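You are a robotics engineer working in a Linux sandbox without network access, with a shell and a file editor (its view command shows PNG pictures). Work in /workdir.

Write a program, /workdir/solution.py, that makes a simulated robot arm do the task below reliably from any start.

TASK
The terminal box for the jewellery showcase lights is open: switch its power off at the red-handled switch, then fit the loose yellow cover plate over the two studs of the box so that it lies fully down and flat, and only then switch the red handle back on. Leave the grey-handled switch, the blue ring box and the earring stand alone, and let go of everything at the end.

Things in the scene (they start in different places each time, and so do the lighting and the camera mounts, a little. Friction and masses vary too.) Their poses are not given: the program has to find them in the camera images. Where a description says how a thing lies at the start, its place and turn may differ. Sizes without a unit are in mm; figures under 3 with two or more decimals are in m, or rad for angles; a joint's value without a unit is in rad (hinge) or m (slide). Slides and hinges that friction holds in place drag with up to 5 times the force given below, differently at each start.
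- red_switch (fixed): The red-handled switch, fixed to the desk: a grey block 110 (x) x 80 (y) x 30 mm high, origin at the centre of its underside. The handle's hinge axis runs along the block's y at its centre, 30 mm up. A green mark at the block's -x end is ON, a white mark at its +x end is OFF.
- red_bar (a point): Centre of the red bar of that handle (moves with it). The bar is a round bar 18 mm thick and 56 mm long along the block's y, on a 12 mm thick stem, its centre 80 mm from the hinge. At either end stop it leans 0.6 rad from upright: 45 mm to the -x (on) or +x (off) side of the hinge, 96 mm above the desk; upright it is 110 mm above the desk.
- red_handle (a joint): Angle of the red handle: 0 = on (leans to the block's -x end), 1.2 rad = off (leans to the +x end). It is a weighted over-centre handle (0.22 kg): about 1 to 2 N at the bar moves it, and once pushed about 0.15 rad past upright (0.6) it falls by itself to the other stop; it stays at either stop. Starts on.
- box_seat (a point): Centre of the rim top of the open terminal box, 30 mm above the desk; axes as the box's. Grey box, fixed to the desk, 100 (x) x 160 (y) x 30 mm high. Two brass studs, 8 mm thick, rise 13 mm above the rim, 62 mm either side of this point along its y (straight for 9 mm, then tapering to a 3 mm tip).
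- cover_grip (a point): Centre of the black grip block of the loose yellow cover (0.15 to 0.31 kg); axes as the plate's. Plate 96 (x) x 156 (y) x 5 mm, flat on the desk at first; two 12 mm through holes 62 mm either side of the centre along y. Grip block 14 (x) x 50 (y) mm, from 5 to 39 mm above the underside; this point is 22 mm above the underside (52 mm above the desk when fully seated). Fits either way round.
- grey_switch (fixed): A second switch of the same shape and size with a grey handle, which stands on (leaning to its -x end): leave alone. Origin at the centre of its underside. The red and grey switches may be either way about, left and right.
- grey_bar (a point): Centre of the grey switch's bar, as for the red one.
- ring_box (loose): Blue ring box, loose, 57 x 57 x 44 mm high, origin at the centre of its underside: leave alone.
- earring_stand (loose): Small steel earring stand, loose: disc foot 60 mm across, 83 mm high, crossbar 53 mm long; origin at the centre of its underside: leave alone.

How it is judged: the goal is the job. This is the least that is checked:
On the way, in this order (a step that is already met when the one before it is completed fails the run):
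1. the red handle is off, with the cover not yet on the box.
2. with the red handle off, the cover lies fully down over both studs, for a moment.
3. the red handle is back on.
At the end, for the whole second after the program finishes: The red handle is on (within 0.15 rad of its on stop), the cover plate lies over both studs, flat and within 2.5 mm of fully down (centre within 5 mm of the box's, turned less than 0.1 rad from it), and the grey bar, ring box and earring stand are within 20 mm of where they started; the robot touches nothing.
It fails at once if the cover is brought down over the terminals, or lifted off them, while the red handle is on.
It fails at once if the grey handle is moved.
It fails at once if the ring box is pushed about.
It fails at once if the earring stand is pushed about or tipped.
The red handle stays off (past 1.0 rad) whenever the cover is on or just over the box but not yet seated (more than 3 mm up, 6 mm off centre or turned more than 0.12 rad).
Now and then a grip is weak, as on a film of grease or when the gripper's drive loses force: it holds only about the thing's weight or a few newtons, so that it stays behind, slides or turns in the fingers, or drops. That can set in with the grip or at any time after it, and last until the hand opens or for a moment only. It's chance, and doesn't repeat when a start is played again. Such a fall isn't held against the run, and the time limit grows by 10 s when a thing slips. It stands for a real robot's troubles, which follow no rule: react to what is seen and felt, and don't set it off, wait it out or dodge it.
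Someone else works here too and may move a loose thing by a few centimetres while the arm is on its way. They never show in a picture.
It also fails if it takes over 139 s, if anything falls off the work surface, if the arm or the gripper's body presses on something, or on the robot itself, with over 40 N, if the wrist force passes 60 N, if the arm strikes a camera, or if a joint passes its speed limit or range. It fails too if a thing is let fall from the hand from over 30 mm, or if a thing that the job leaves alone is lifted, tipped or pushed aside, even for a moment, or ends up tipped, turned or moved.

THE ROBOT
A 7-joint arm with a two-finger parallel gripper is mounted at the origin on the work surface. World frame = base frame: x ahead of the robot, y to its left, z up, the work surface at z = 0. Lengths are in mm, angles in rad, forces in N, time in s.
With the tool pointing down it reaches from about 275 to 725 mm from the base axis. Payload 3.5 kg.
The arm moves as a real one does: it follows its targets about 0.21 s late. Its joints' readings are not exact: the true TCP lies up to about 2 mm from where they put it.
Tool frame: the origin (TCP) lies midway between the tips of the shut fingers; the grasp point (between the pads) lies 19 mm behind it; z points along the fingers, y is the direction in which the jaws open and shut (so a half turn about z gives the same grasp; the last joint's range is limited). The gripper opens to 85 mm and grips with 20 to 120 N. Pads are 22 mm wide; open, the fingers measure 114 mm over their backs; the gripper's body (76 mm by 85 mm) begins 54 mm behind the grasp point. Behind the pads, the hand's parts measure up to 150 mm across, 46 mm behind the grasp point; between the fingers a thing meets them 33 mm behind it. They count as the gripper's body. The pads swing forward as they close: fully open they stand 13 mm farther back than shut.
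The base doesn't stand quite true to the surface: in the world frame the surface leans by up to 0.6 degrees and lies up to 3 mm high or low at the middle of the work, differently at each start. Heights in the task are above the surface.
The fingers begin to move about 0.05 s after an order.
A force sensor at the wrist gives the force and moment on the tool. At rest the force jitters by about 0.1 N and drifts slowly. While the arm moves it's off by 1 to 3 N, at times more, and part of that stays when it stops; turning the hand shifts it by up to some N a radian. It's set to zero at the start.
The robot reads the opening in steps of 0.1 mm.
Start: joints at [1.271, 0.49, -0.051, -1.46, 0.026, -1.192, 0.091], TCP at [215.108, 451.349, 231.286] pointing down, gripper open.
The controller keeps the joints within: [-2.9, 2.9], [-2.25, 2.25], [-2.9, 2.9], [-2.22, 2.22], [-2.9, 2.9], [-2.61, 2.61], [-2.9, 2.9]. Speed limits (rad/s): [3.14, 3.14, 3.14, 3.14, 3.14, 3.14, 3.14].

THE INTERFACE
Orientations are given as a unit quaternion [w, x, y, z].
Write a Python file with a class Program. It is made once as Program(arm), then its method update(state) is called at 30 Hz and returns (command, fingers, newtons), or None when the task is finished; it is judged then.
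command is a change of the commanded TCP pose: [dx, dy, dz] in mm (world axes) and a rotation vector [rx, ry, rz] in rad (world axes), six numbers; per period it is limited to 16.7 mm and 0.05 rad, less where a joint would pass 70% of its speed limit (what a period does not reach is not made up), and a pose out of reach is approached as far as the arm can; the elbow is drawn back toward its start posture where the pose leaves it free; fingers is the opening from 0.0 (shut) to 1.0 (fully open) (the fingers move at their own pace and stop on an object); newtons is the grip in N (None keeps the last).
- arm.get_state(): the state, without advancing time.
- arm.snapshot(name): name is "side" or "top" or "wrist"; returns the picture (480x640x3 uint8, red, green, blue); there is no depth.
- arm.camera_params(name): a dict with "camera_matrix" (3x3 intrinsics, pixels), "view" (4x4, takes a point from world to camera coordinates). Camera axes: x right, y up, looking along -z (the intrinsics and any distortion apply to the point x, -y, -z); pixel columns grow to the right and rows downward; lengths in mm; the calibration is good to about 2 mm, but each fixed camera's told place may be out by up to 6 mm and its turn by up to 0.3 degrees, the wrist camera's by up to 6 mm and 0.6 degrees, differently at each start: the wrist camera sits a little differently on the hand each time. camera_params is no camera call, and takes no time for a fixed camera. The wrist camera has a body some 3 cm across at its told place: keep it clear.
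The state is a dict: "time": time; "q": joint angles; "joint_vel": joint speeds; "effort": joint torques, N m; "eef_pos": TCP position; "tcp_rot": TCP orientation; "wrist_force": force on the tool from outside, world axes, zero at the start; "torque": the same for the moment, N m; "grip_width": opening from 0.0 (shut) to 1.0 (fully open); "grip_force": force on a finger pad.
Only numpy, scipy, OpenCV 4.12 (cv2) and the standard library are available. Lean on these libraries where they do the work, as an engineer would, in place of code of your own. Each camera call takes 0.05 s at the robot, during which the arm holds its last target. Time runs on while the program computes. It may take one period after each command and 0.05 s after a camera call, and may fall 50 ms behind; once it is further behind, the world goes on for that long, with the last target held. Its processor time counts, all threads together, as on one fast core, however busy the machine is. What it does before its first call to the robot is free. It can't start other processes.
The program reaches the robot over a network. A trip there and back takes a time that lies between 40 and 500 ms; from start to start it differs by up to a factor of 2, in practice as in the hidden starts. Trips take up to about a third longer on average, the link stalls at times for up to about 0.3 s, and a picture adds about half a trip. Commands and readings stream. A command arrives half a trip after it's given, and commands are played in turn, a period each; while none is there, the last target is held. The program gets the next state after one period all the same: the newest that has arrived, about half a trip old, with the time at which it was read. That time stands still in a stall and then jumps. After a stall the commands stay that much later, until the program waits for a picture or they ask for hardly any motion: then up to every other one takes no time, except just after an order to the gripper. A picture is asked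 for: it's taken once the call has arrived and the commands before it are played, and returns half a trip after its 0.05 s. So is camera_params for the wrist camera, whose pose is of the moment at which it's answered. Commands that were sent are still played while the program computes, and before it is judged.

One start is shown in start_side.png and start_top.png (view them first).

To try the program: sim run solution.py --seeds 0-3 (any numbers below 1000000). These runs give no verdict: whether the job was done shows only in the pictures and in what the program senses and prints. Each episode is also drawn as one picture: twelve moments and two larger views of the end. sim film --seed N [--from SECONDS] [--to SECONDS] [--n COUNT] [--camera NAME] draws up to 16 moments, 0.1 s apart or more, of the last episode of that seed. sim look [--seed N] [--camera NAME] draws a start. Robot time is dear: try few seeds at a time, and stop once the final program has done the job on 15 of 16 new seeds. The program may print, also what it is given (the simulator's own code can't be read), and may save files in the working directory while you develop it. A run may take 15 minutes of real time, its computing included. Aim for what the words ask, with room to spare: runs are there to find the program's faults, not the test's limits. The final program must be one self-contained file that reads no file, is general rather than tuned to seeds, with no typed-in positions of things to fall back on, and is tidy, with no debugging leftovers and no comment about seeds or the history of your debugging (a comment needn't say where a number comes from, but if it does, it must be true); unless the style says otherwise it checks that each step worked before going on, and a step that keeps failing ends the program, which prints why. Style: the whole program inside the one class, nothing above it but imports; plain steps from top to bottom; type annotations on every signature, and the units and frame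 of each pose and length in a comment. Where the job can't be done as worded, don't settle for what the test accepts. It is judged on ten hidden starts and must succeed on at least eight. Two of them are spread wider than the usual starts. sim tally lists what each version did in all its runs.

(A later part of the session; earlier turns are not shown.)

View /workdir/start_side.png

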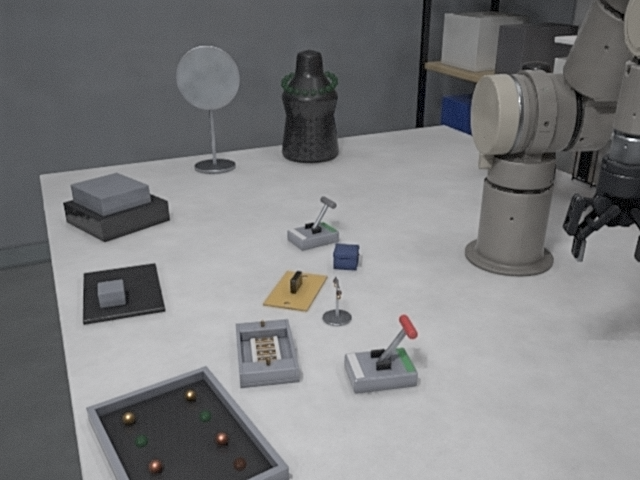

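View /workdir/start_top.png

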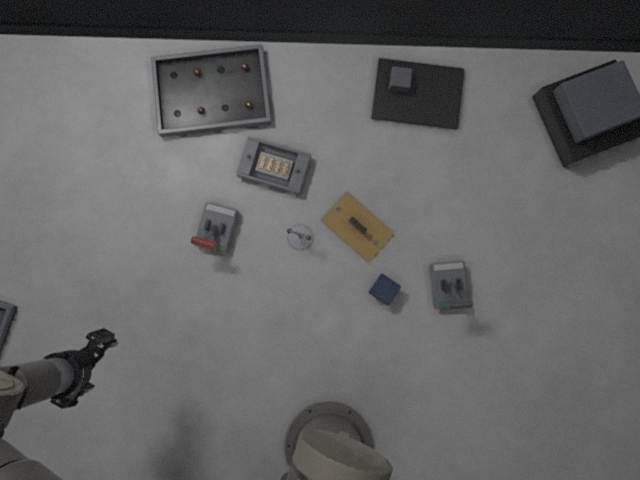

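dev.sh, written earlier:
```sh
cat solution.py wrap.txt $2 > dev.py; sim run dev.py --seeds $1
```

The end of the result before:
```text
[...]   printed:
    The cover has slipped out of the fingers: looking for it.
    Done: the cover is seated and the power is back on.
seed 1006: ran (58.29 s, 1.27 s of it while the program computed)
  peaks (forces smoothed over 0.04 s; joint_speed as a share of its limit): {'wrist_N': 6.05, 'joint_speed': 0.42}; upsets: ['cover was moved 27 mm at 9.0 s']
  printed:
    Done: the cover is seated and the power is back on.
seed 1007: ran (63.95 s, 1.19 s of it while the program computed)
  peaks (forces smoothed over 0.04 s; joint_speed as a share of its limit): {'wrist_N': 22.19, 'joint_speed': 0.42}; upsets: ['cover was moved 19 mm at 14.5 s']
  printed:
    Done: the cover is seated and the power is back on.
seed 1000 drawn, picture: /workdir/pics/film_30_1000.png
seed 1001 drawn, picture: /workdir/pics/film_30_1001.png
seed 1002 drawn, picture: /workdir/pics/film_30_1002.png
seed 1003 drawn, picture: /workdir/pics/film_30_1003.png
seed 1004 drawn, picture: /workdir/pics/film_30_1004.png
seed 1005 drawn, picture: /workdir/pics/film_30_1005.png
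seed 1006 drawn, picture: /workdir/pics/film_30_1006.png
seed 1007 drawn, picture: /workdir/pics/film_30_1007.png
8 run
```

```bash
cd /workdir; cat > ends.py <<'E'
import sys,cv2,numpy as np
o=[]
for f in sys.argv[1:]:
    a=cv2.imread(f); b=np.hstack([a[675:,:600],a[675:,600:]]); b=cv2.resize(b,None,fx=.8,fy=.8,interpolation=cv2.INTER_AREA); cv2.putText(b,f[-8:-4],(5,45),0,.8,(0,255,255),2); o.append(b)
cv2.imwrite('m.png',np.vstack([np.hstack(o[i:i+2]) for i in range(0,len(o),2)]))
E
python3 ends.py pics/film_30_100*.png; sim film --seed 1001 --from 30 --to 75 --n 16 --camera wrist; sim film --seed 1005 --from 22 --to 45 --n 16 --camera side
```

View /workdir/m.png

```text
picture: /workdir/pics/part_3_1001.png
picture: /workdir/pics/part_4_1005.png
```

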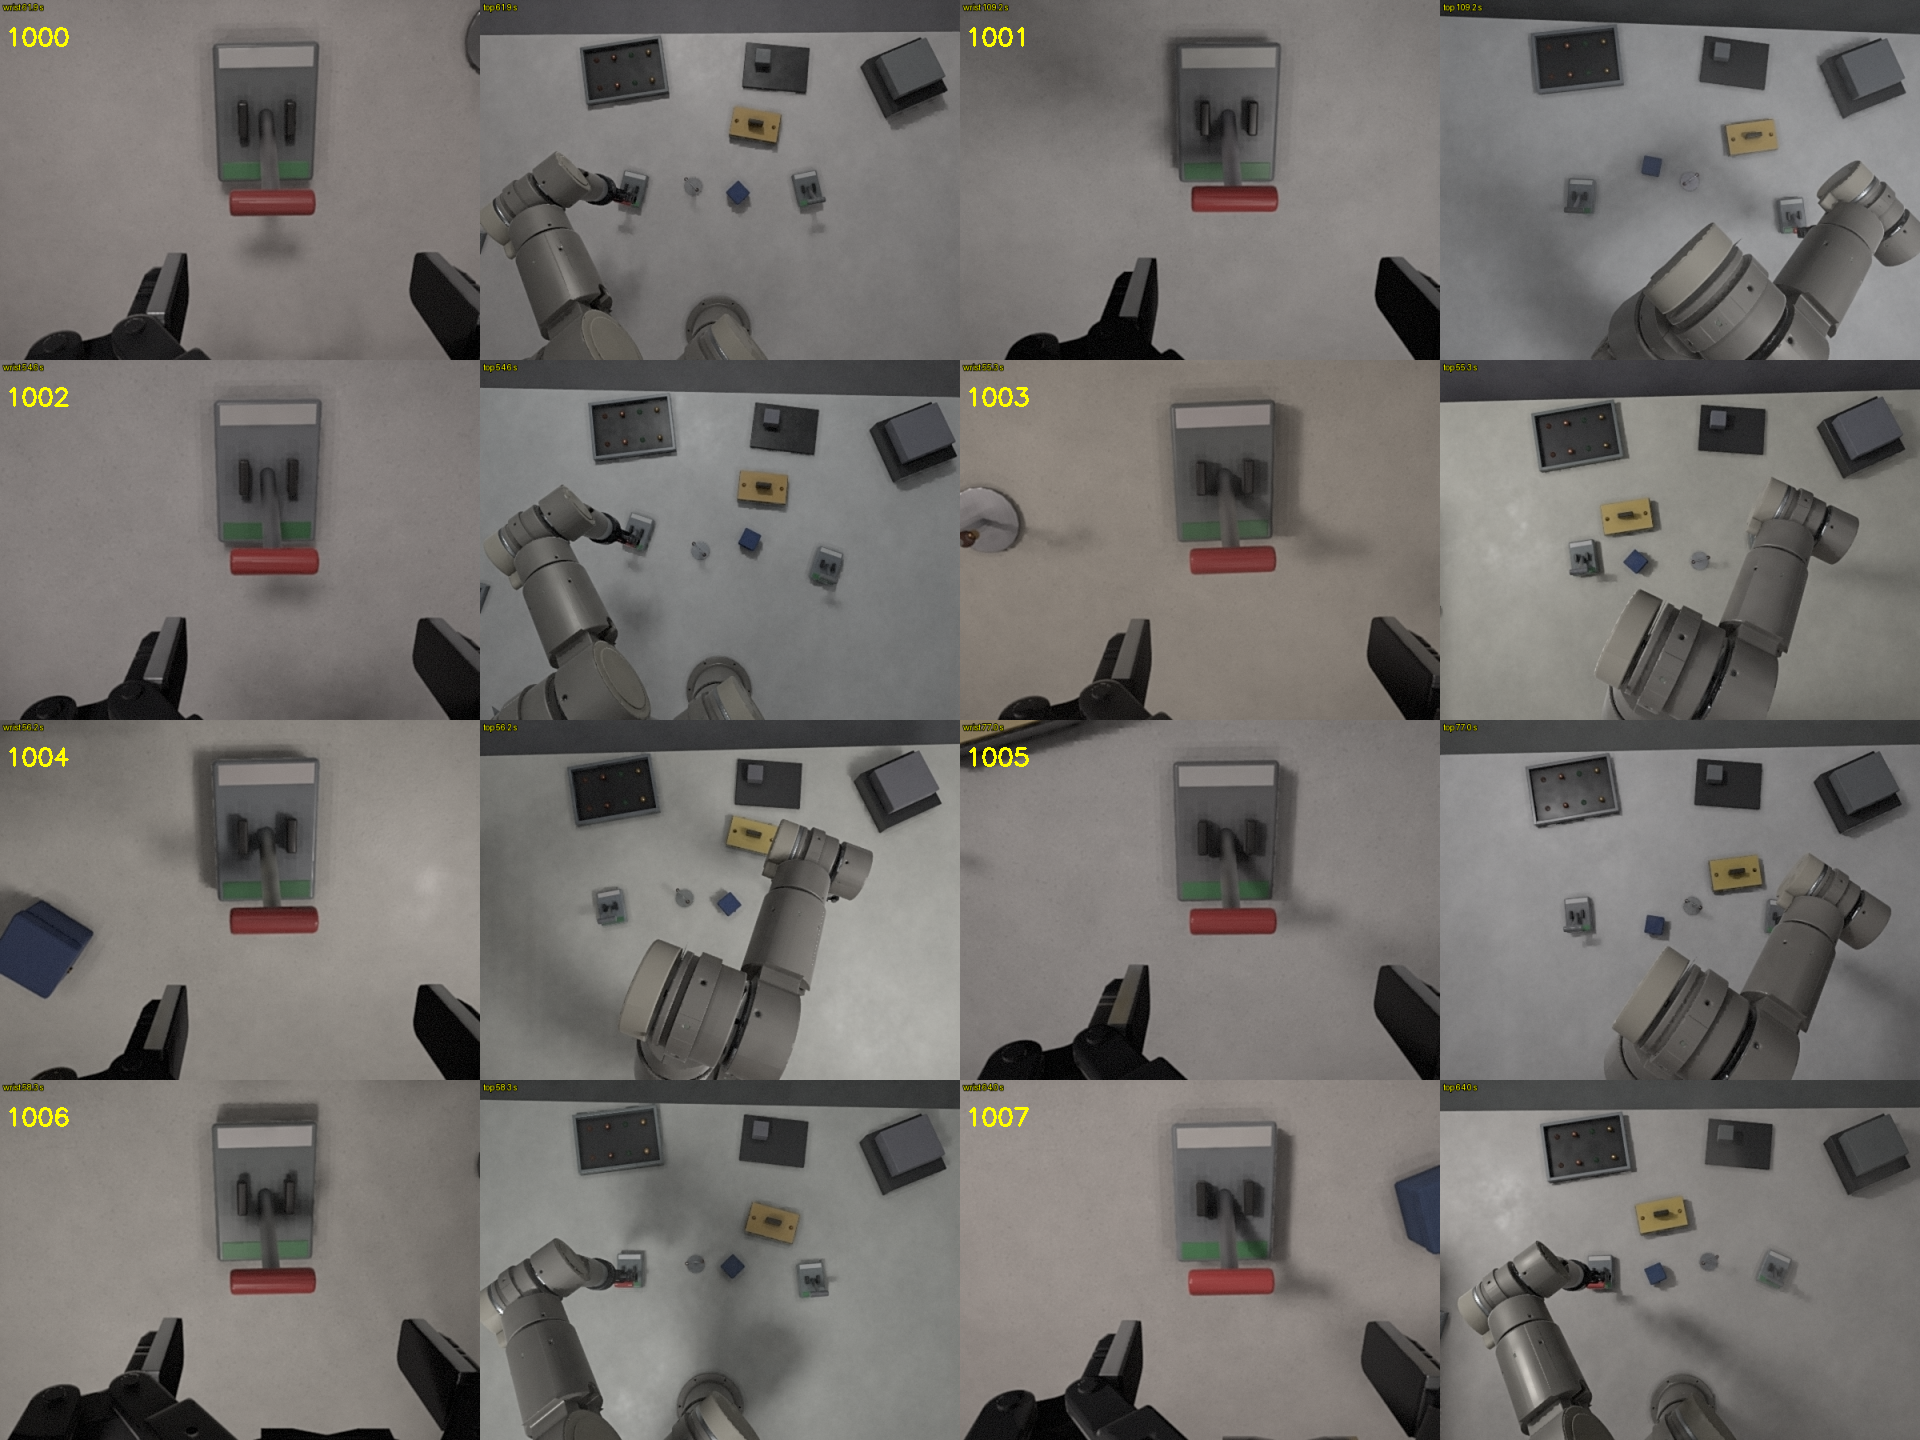

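View /workdir/pics/part_3_1001.png

View /workdir/pics/part_4_1005.png

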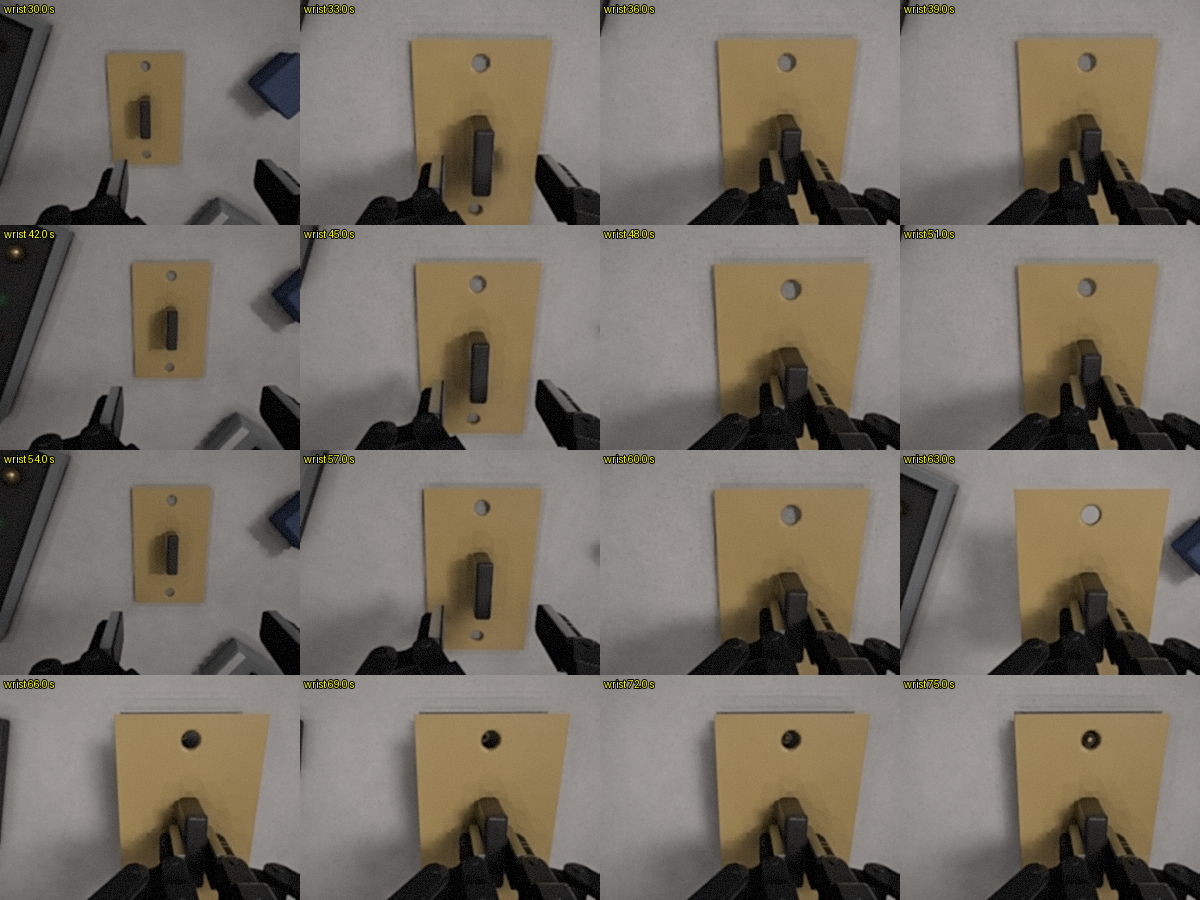

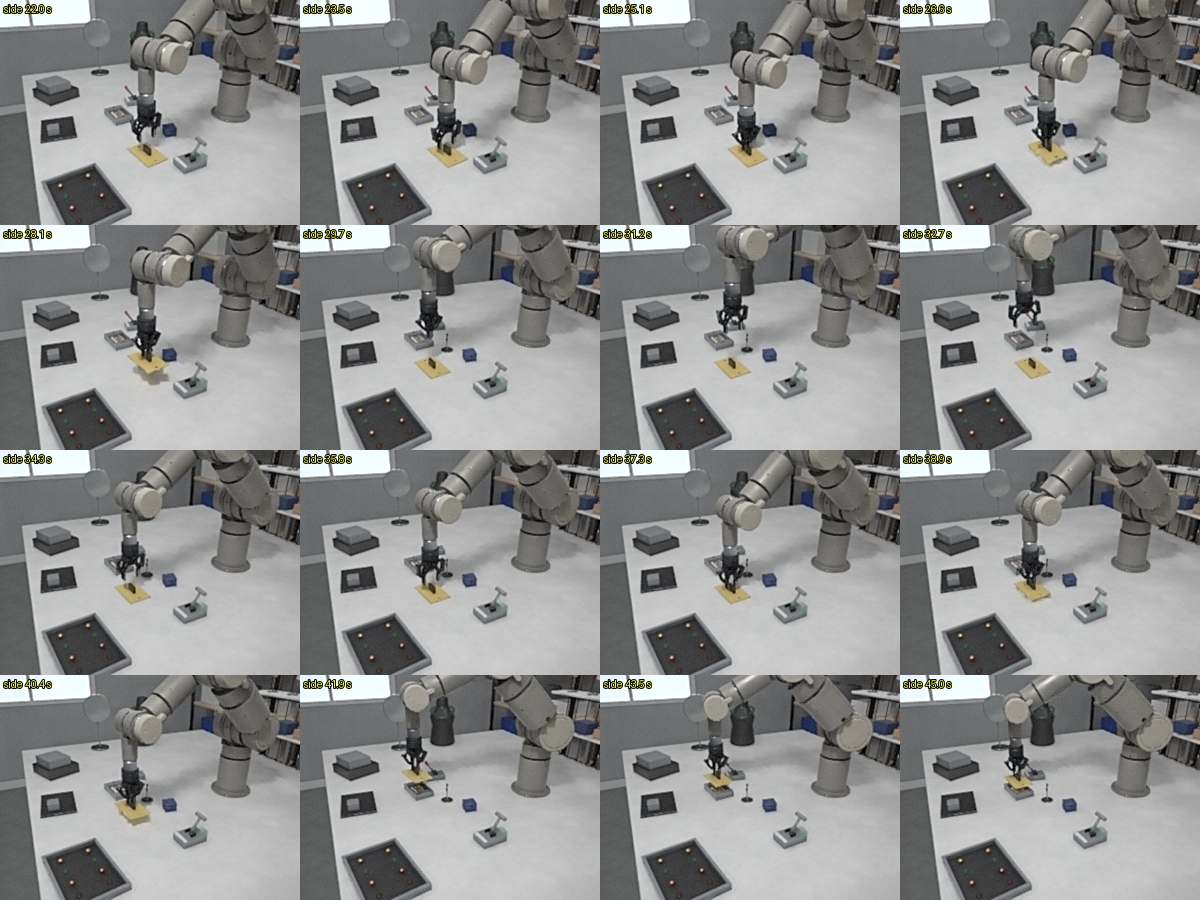

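```bash
cd /workdir; sim run solution.py --seeds 1008-1015 | tee last.txt; python3 ends.py $(grep -o '/workdir/pics/film.*png' last.txt)
```

View /workdir/m.png

```text
seed 1008: ran (65.55 s, 1.3 s of it while the program computed)
  peaks (forces smoothed over 0.04 s; joint_speed as a share of its limit): {'wrist_N': 5.53, 'joint_speed': 0.34}; upsets: ['cover was moved 19 mm at 9.1 s']
  printed:
    The cover is not safely in the fingers: setting it down to grip it anew.
    Done: the cover is seated and the power is back on.
seed 1009: ran (59.48 s, 1.32 s of it while the program computed)
  peaks (forces smoothed over 0.04 s; joint_speed as a share of its limit): {'wrist_N': 8.51, 'joint_speed': 0.38}; upsets: ['cover was moved 32 mm at 15.7 s']
  printed:
    Done: the cover is seated and the power is back on.
seed 1010: ran (54.96 s, 1.28 s of it while the program computed)
  peaks (forces smoothed over 0.04 s; joint_speed as a share of its limit): {'wrist_N': 5.38, 'joint_speed': 0.35}
  printed:
    Done: the cover is seated and the power is back on.
seed 1011: ran (75.66 s, 1.28 s of it while the program computed)
  peaks (forces smoothed over 0.04 s; joint_speed as a share of its limit): {'wrist_N': 2.86, 'joint_speed': 0.45}; upsets: ['cover was moved 32 mm at 26.8 s']
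  printed:
    Done: the cover is seated and the power is back on.
seed 1012: ran (65.7 s, 1.24 s of it while the program computed)
  peaks (forces smoothed over 0.04 s; joint_speed as a share of its limit): {'wrist_N': 6.34, 'joint_speed': 0.29}
  printed:
    Done: the cover is seated and the power is back on.
seed 1013: ran (55.36 s, 1.36 s of it while the program computed)
  peaks (forces smoothed over 0.04 s; joint_speed as a share of its limit): {'wrist_N': 7.69, 'joint_speed': 0.44}; upsets: ['cover was moved 30 mm at 18.2 s']
  printed:
    Done: the cover is seated and the power is back on.
seed 1014: ran (59.2 s, 1.32 s of it while the program computed)
  peaks (forces smoothed over 0.04 s; joint_speed as a share of its limit): {'wrist_N': 6.67, 'joint_speed': 0.37}
  printed:
    Done: the cover is seated and the power is back on.
seed 1015: ran (57.37 s, 1.27 s of it while the program computed)
  peaks (forces smoothed over 0.04 s; joint_speed as a share of its limit): {'wrist_N': 8.14, 'joint_speed': 0.47}; upsets: ['cover was moved 29 mm at 14.9 s']
  printed:
    Done: the cover is seated and the power is back on.
seed 1008 drawn, picture: /workdir/pics/film_38_1008.png
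seed 1009 drawn, picture: /workdir/pics/film_38_1009.png
seed 1010 drawn, picture: /workdir/pics/film_38_1010.png
seed 1011 drawn, picture: /workdir/pics/film_38_1011.png
seed 1012 drawn, picture: /workdir/pics/film_38_1012.png
seed 1013 drawn, picture: /workdir/pics/film_38_1013.png
seed 1014 drawn, picture: /workdir/pics/film_38_1014.png
seed 1015 drawn, picture: /workdir/pics/film_38_1015.png
8 run
```

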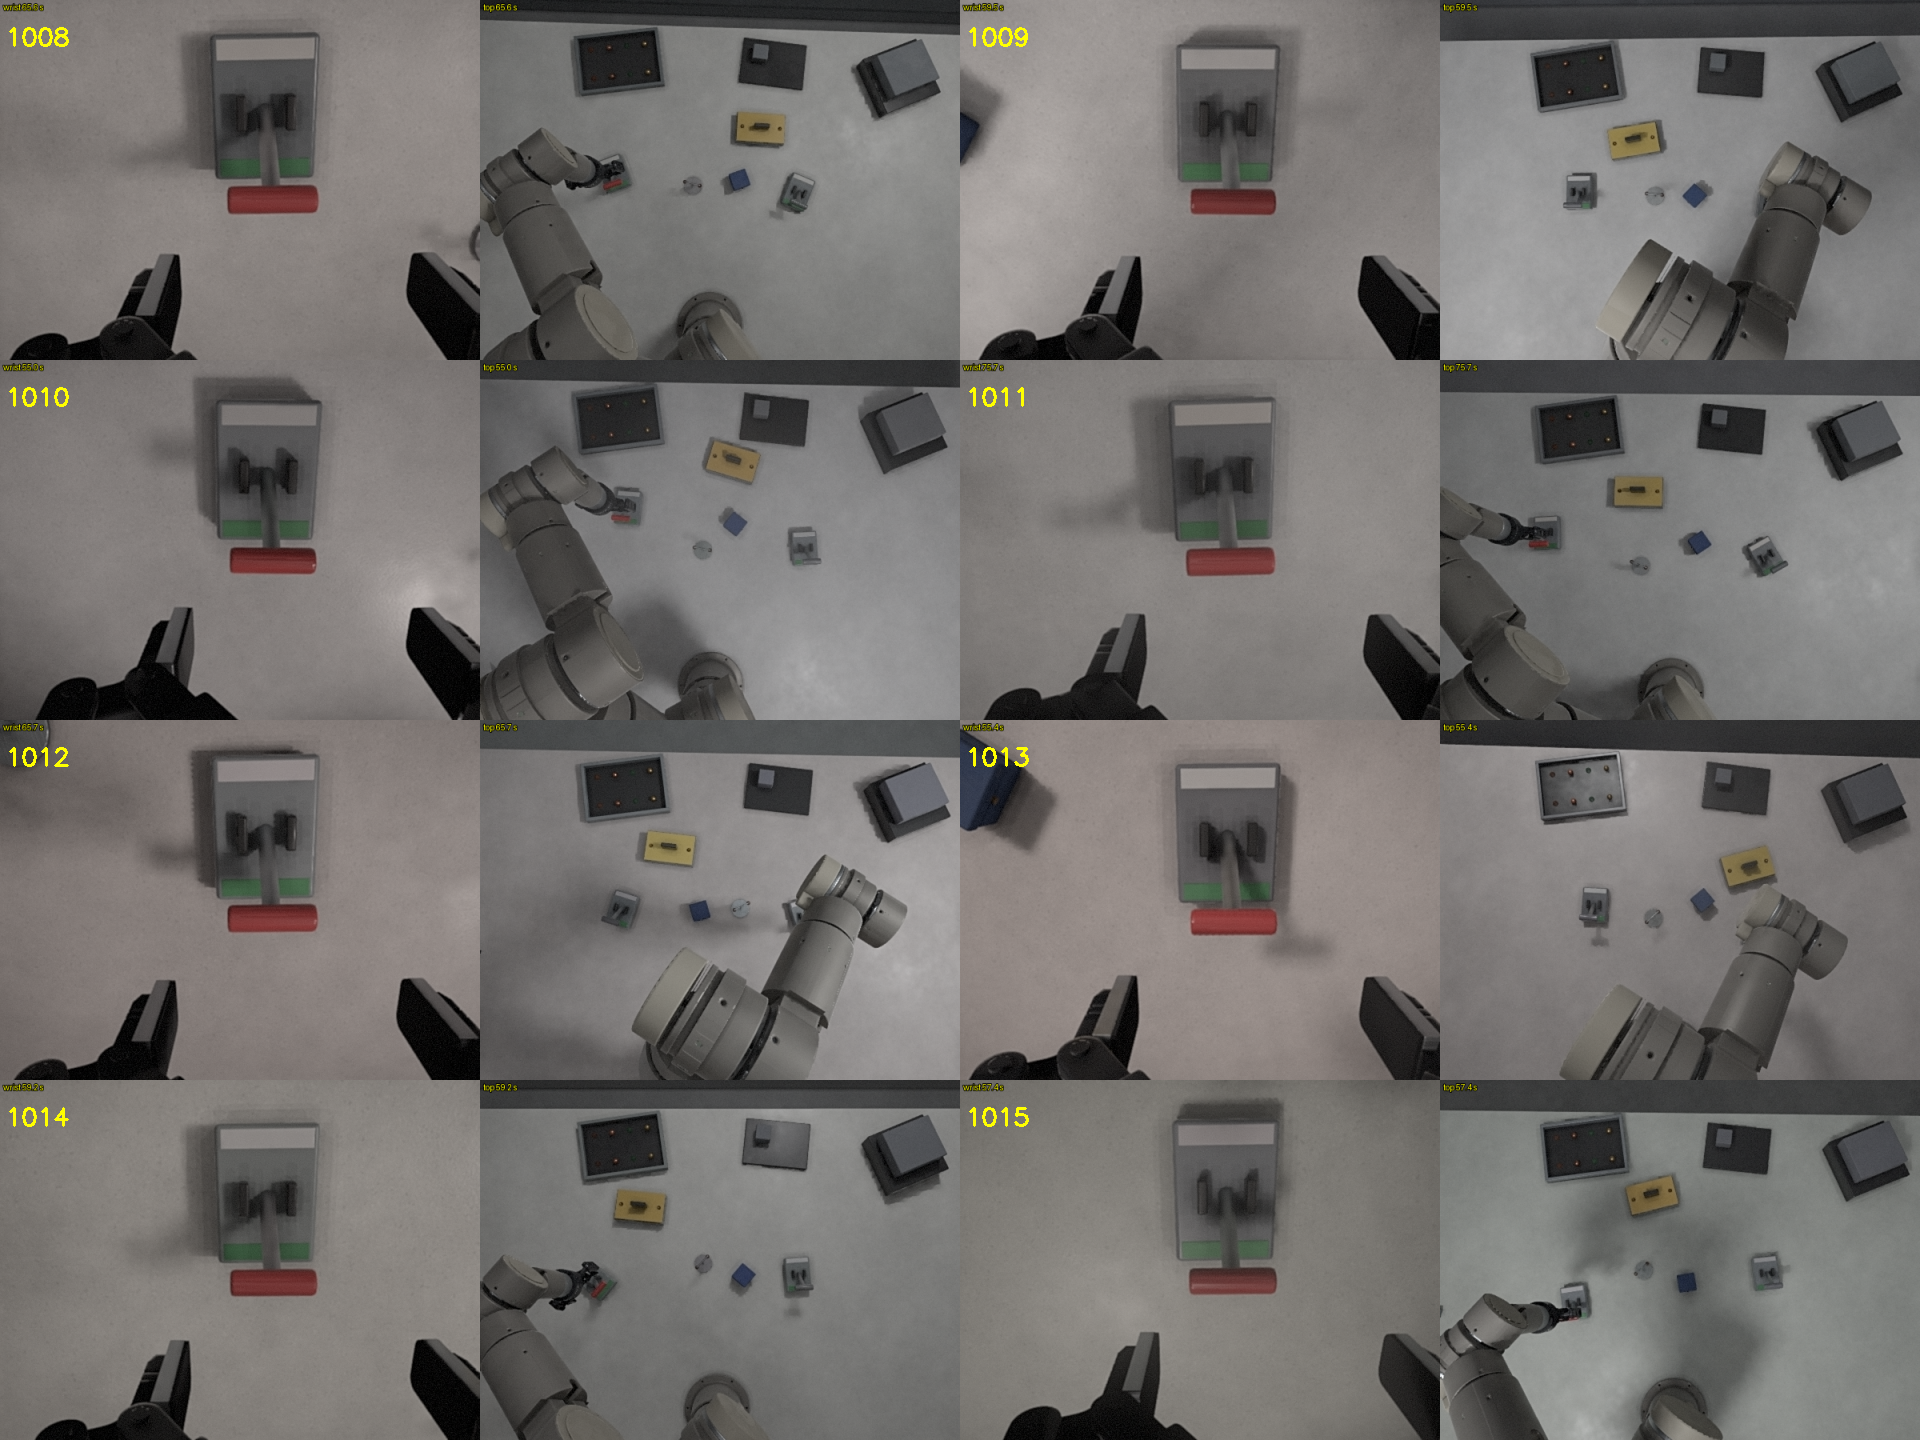

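```bash
cd /workdir; cat > fuse.txt <<'E'
Dev=Program
class Program(Dev):
    def job(s):
        sw,box,cv=yield from s.survey()
        cv=yield from s.locate_cover(cv,box); cv,_=yield from s.reach_for(cv)
        yield from s.move([s.raised(s.target,12)],50); yield from s.settle()
        s.fingers=0; yield from s.settle(20); n=len(s.trace); z=s.state['eef_pos'][2]
        yield from s.move([s.raised(s.target,-9)],3); yield from s.settle()
        print('pressed',round(z-s.state['eef_pos'][2],1),'mm; peak Fz',round(max(t[0]['wrist_force'][2] for t in s.trace[n:]),1))
E
bash dev.sh 2 fuse.txt
for s in $(seq 1000 1015); do echo $s $(sim look --seed $s --camera top | awk '{print $2}'); done > l2.txt
python3 - <<'E'
import cv2,glob,numpy as np
o=[]
for l in open('l2.txt'):
    s,f=l.split(); a=cv2.resize(cv2.imread(f),(600,450),interpolation=cv2.INTER_AREA); b=cv2.imread(glob.glob(f'pics/film_*_{s}.png')[0])[675:,600:]
    g=lambda x:cv2.cvtColor(x,6)[110:310,130:490]
    o.append(cv2.resize(cv2.merge([g(a),g(a),g(b)]),None,fx=1.3,fy=1.3))
cv2.imwrite('m.png',np.vstack([np.hstack(o[i:i+4]) for i in range(0,16,4)]))
E
sim tally | tail -30
```

View /workdir/m.png

```text
seed 2: ran (17.58 s, 0.58 s of it while the program computed)
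  peaks (forces smoothed over 0.04 s; joint_speed as a share of its limit): {'wrist_N': 55.15, 'joint_speed': 0.29}; upsets: ['cover was moved 19 mm at 5.1 s']
  printed:
    id 13028
    6.1 cover [ 643.4 -220.9   -0.6 -108.7   -0.7   -0.3] 1.0
    8.0 cover [ 644.6 -219.9   -0.  -108.6    0.2    0.2] 0.99
    pressed 0.3 mm; peak Fz 50.5
    Done: the cover is seated and the power is back on.
    maxF 52.0 at 15.8 max|q7| 0.17
seed 2 drawn, picture: /workdir/pics/film_39_2.png
1 run
version 1, probe.py: 1 runs, on seeds 0; peak wrist force 1 N, highest fall 0 mm, largest shift of a thing to be left alone 0 mm
version 2, gather.py: 2 runs, on seeds 1-2; peak wrist force 62 N, highest fall 0 mm, largest shift of a thing to be left alone 0 mm
version 3, dev.py: 2 runs, on seeds 1-2; peak wrist force 13 N, highest fall 0 mm, largest shift of a thing to be left alone 0 mm
version 4, dev.py: 2 runs, on seeds 3-4; peak wrist force 60 N, highest fall 6 mm, largest shift of a thing to be left alone 11 mm
version 5, dev.py: 1 runs, on seeds 1; peak wrist force 22 N, highest fall 0 mm, largest shift of a thing to be left alone 0 mm
version 6, dev.py: 2 runs, on seeds 4-5; peak wrist force 6 N, highest fall 6 mm, largest shift of a thing to be left alone 0 mm
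version 7, dev.py: 1 runs, on seeds 4; peak wrist force 3 N, highest fall 6 mm, largest shift of a thing to be left alone 0 mm
version 8, dev.py: 5 runs, on seeds 6-10; peak wrist force 12 N, highest fall 0 mm, largest shift of a thing to be left alone 0 mm
version 9, dev.py: 2 runs, on seeds 2,4; peak wrist force 18 N, highest fall 6 mm, largest shift of a thing to be left alone 0 mm
version 10, dev.py: 4 runs, on seeds 107,114,116-117; peak wrist force 18 N, highest fall 0 mm, largest shift of a thing to be left alone 0 mm
version 11, solution.py as it stands: 16 runs, on seeds 1000-1015; peak wrist force 22 N, highest fall 54 mm, largest shift of a thing to be left alone 0 mm
version 12, dev.py: 1 runs, on seeds 2; peak wrist force 55 N, highest fall 0 mm, largest shift of a thing to be left alone 0 mm
```

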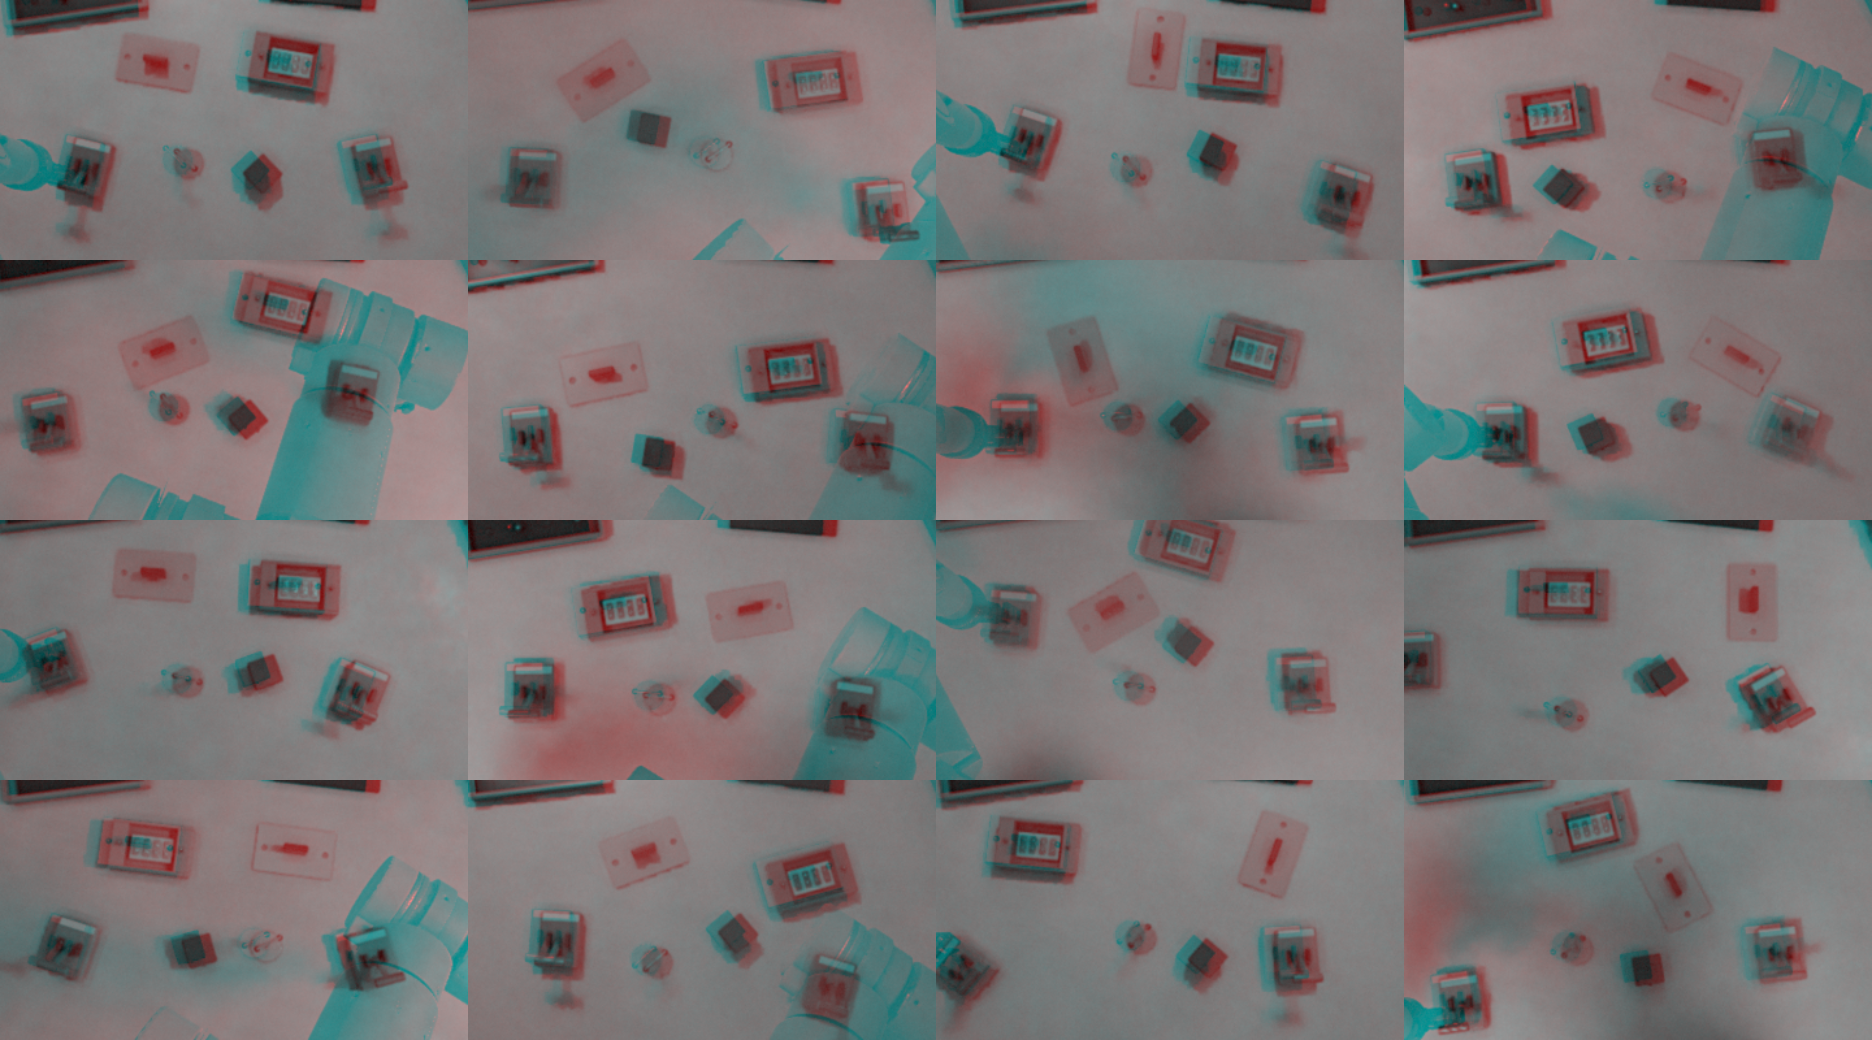

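```bash
cd /workdir; cp solution.py /tmp/tested.py
sed -i 's/^    GRIP = 22.0  # N: .*/    GRIP = 22.0  # N, ample for the weight of the cover/' solution.py
python3 -c "
import ast
a,b=(ast.parse(open(f).read()) for f in('/tmp/tested.py','solution.py')); print('same code:',ast.dump(a)==ast.dump(b))
print('unannotated:',[f.name for f in ast.walk(b) if isinstance(f,ast.FunctionDef) and (f.returns is None or any(x.annotation is None and x.arg!='self' for x in f.args.args))],[type(n).__name__ for n in b.body])"
diff /tmp/tested.py solution.py; mkdir -p scratch; mv *.txt an*.py off*.py dev.* gather.py probe* kin.py tr.py show.py ends.py m*.png data scratch/; rm -rf __pycache__; ls
```

```text
same code: True
unannotated: [] ['ImportFrom', 'ImportFrom', 'Import', 'Import', 'ImportFrom', 'ImportFrom', 'ImportFrom', 'ClassDef']
47c47
<     GRIP = 22.0  # N: ample for the cover, yet it slides in the pads before the wrist is overloaded
---
>     GRIP = 22.0  # N, ample for the weight of the cover
pics
scratch
solution.py
start_side.png
start_top.png
```

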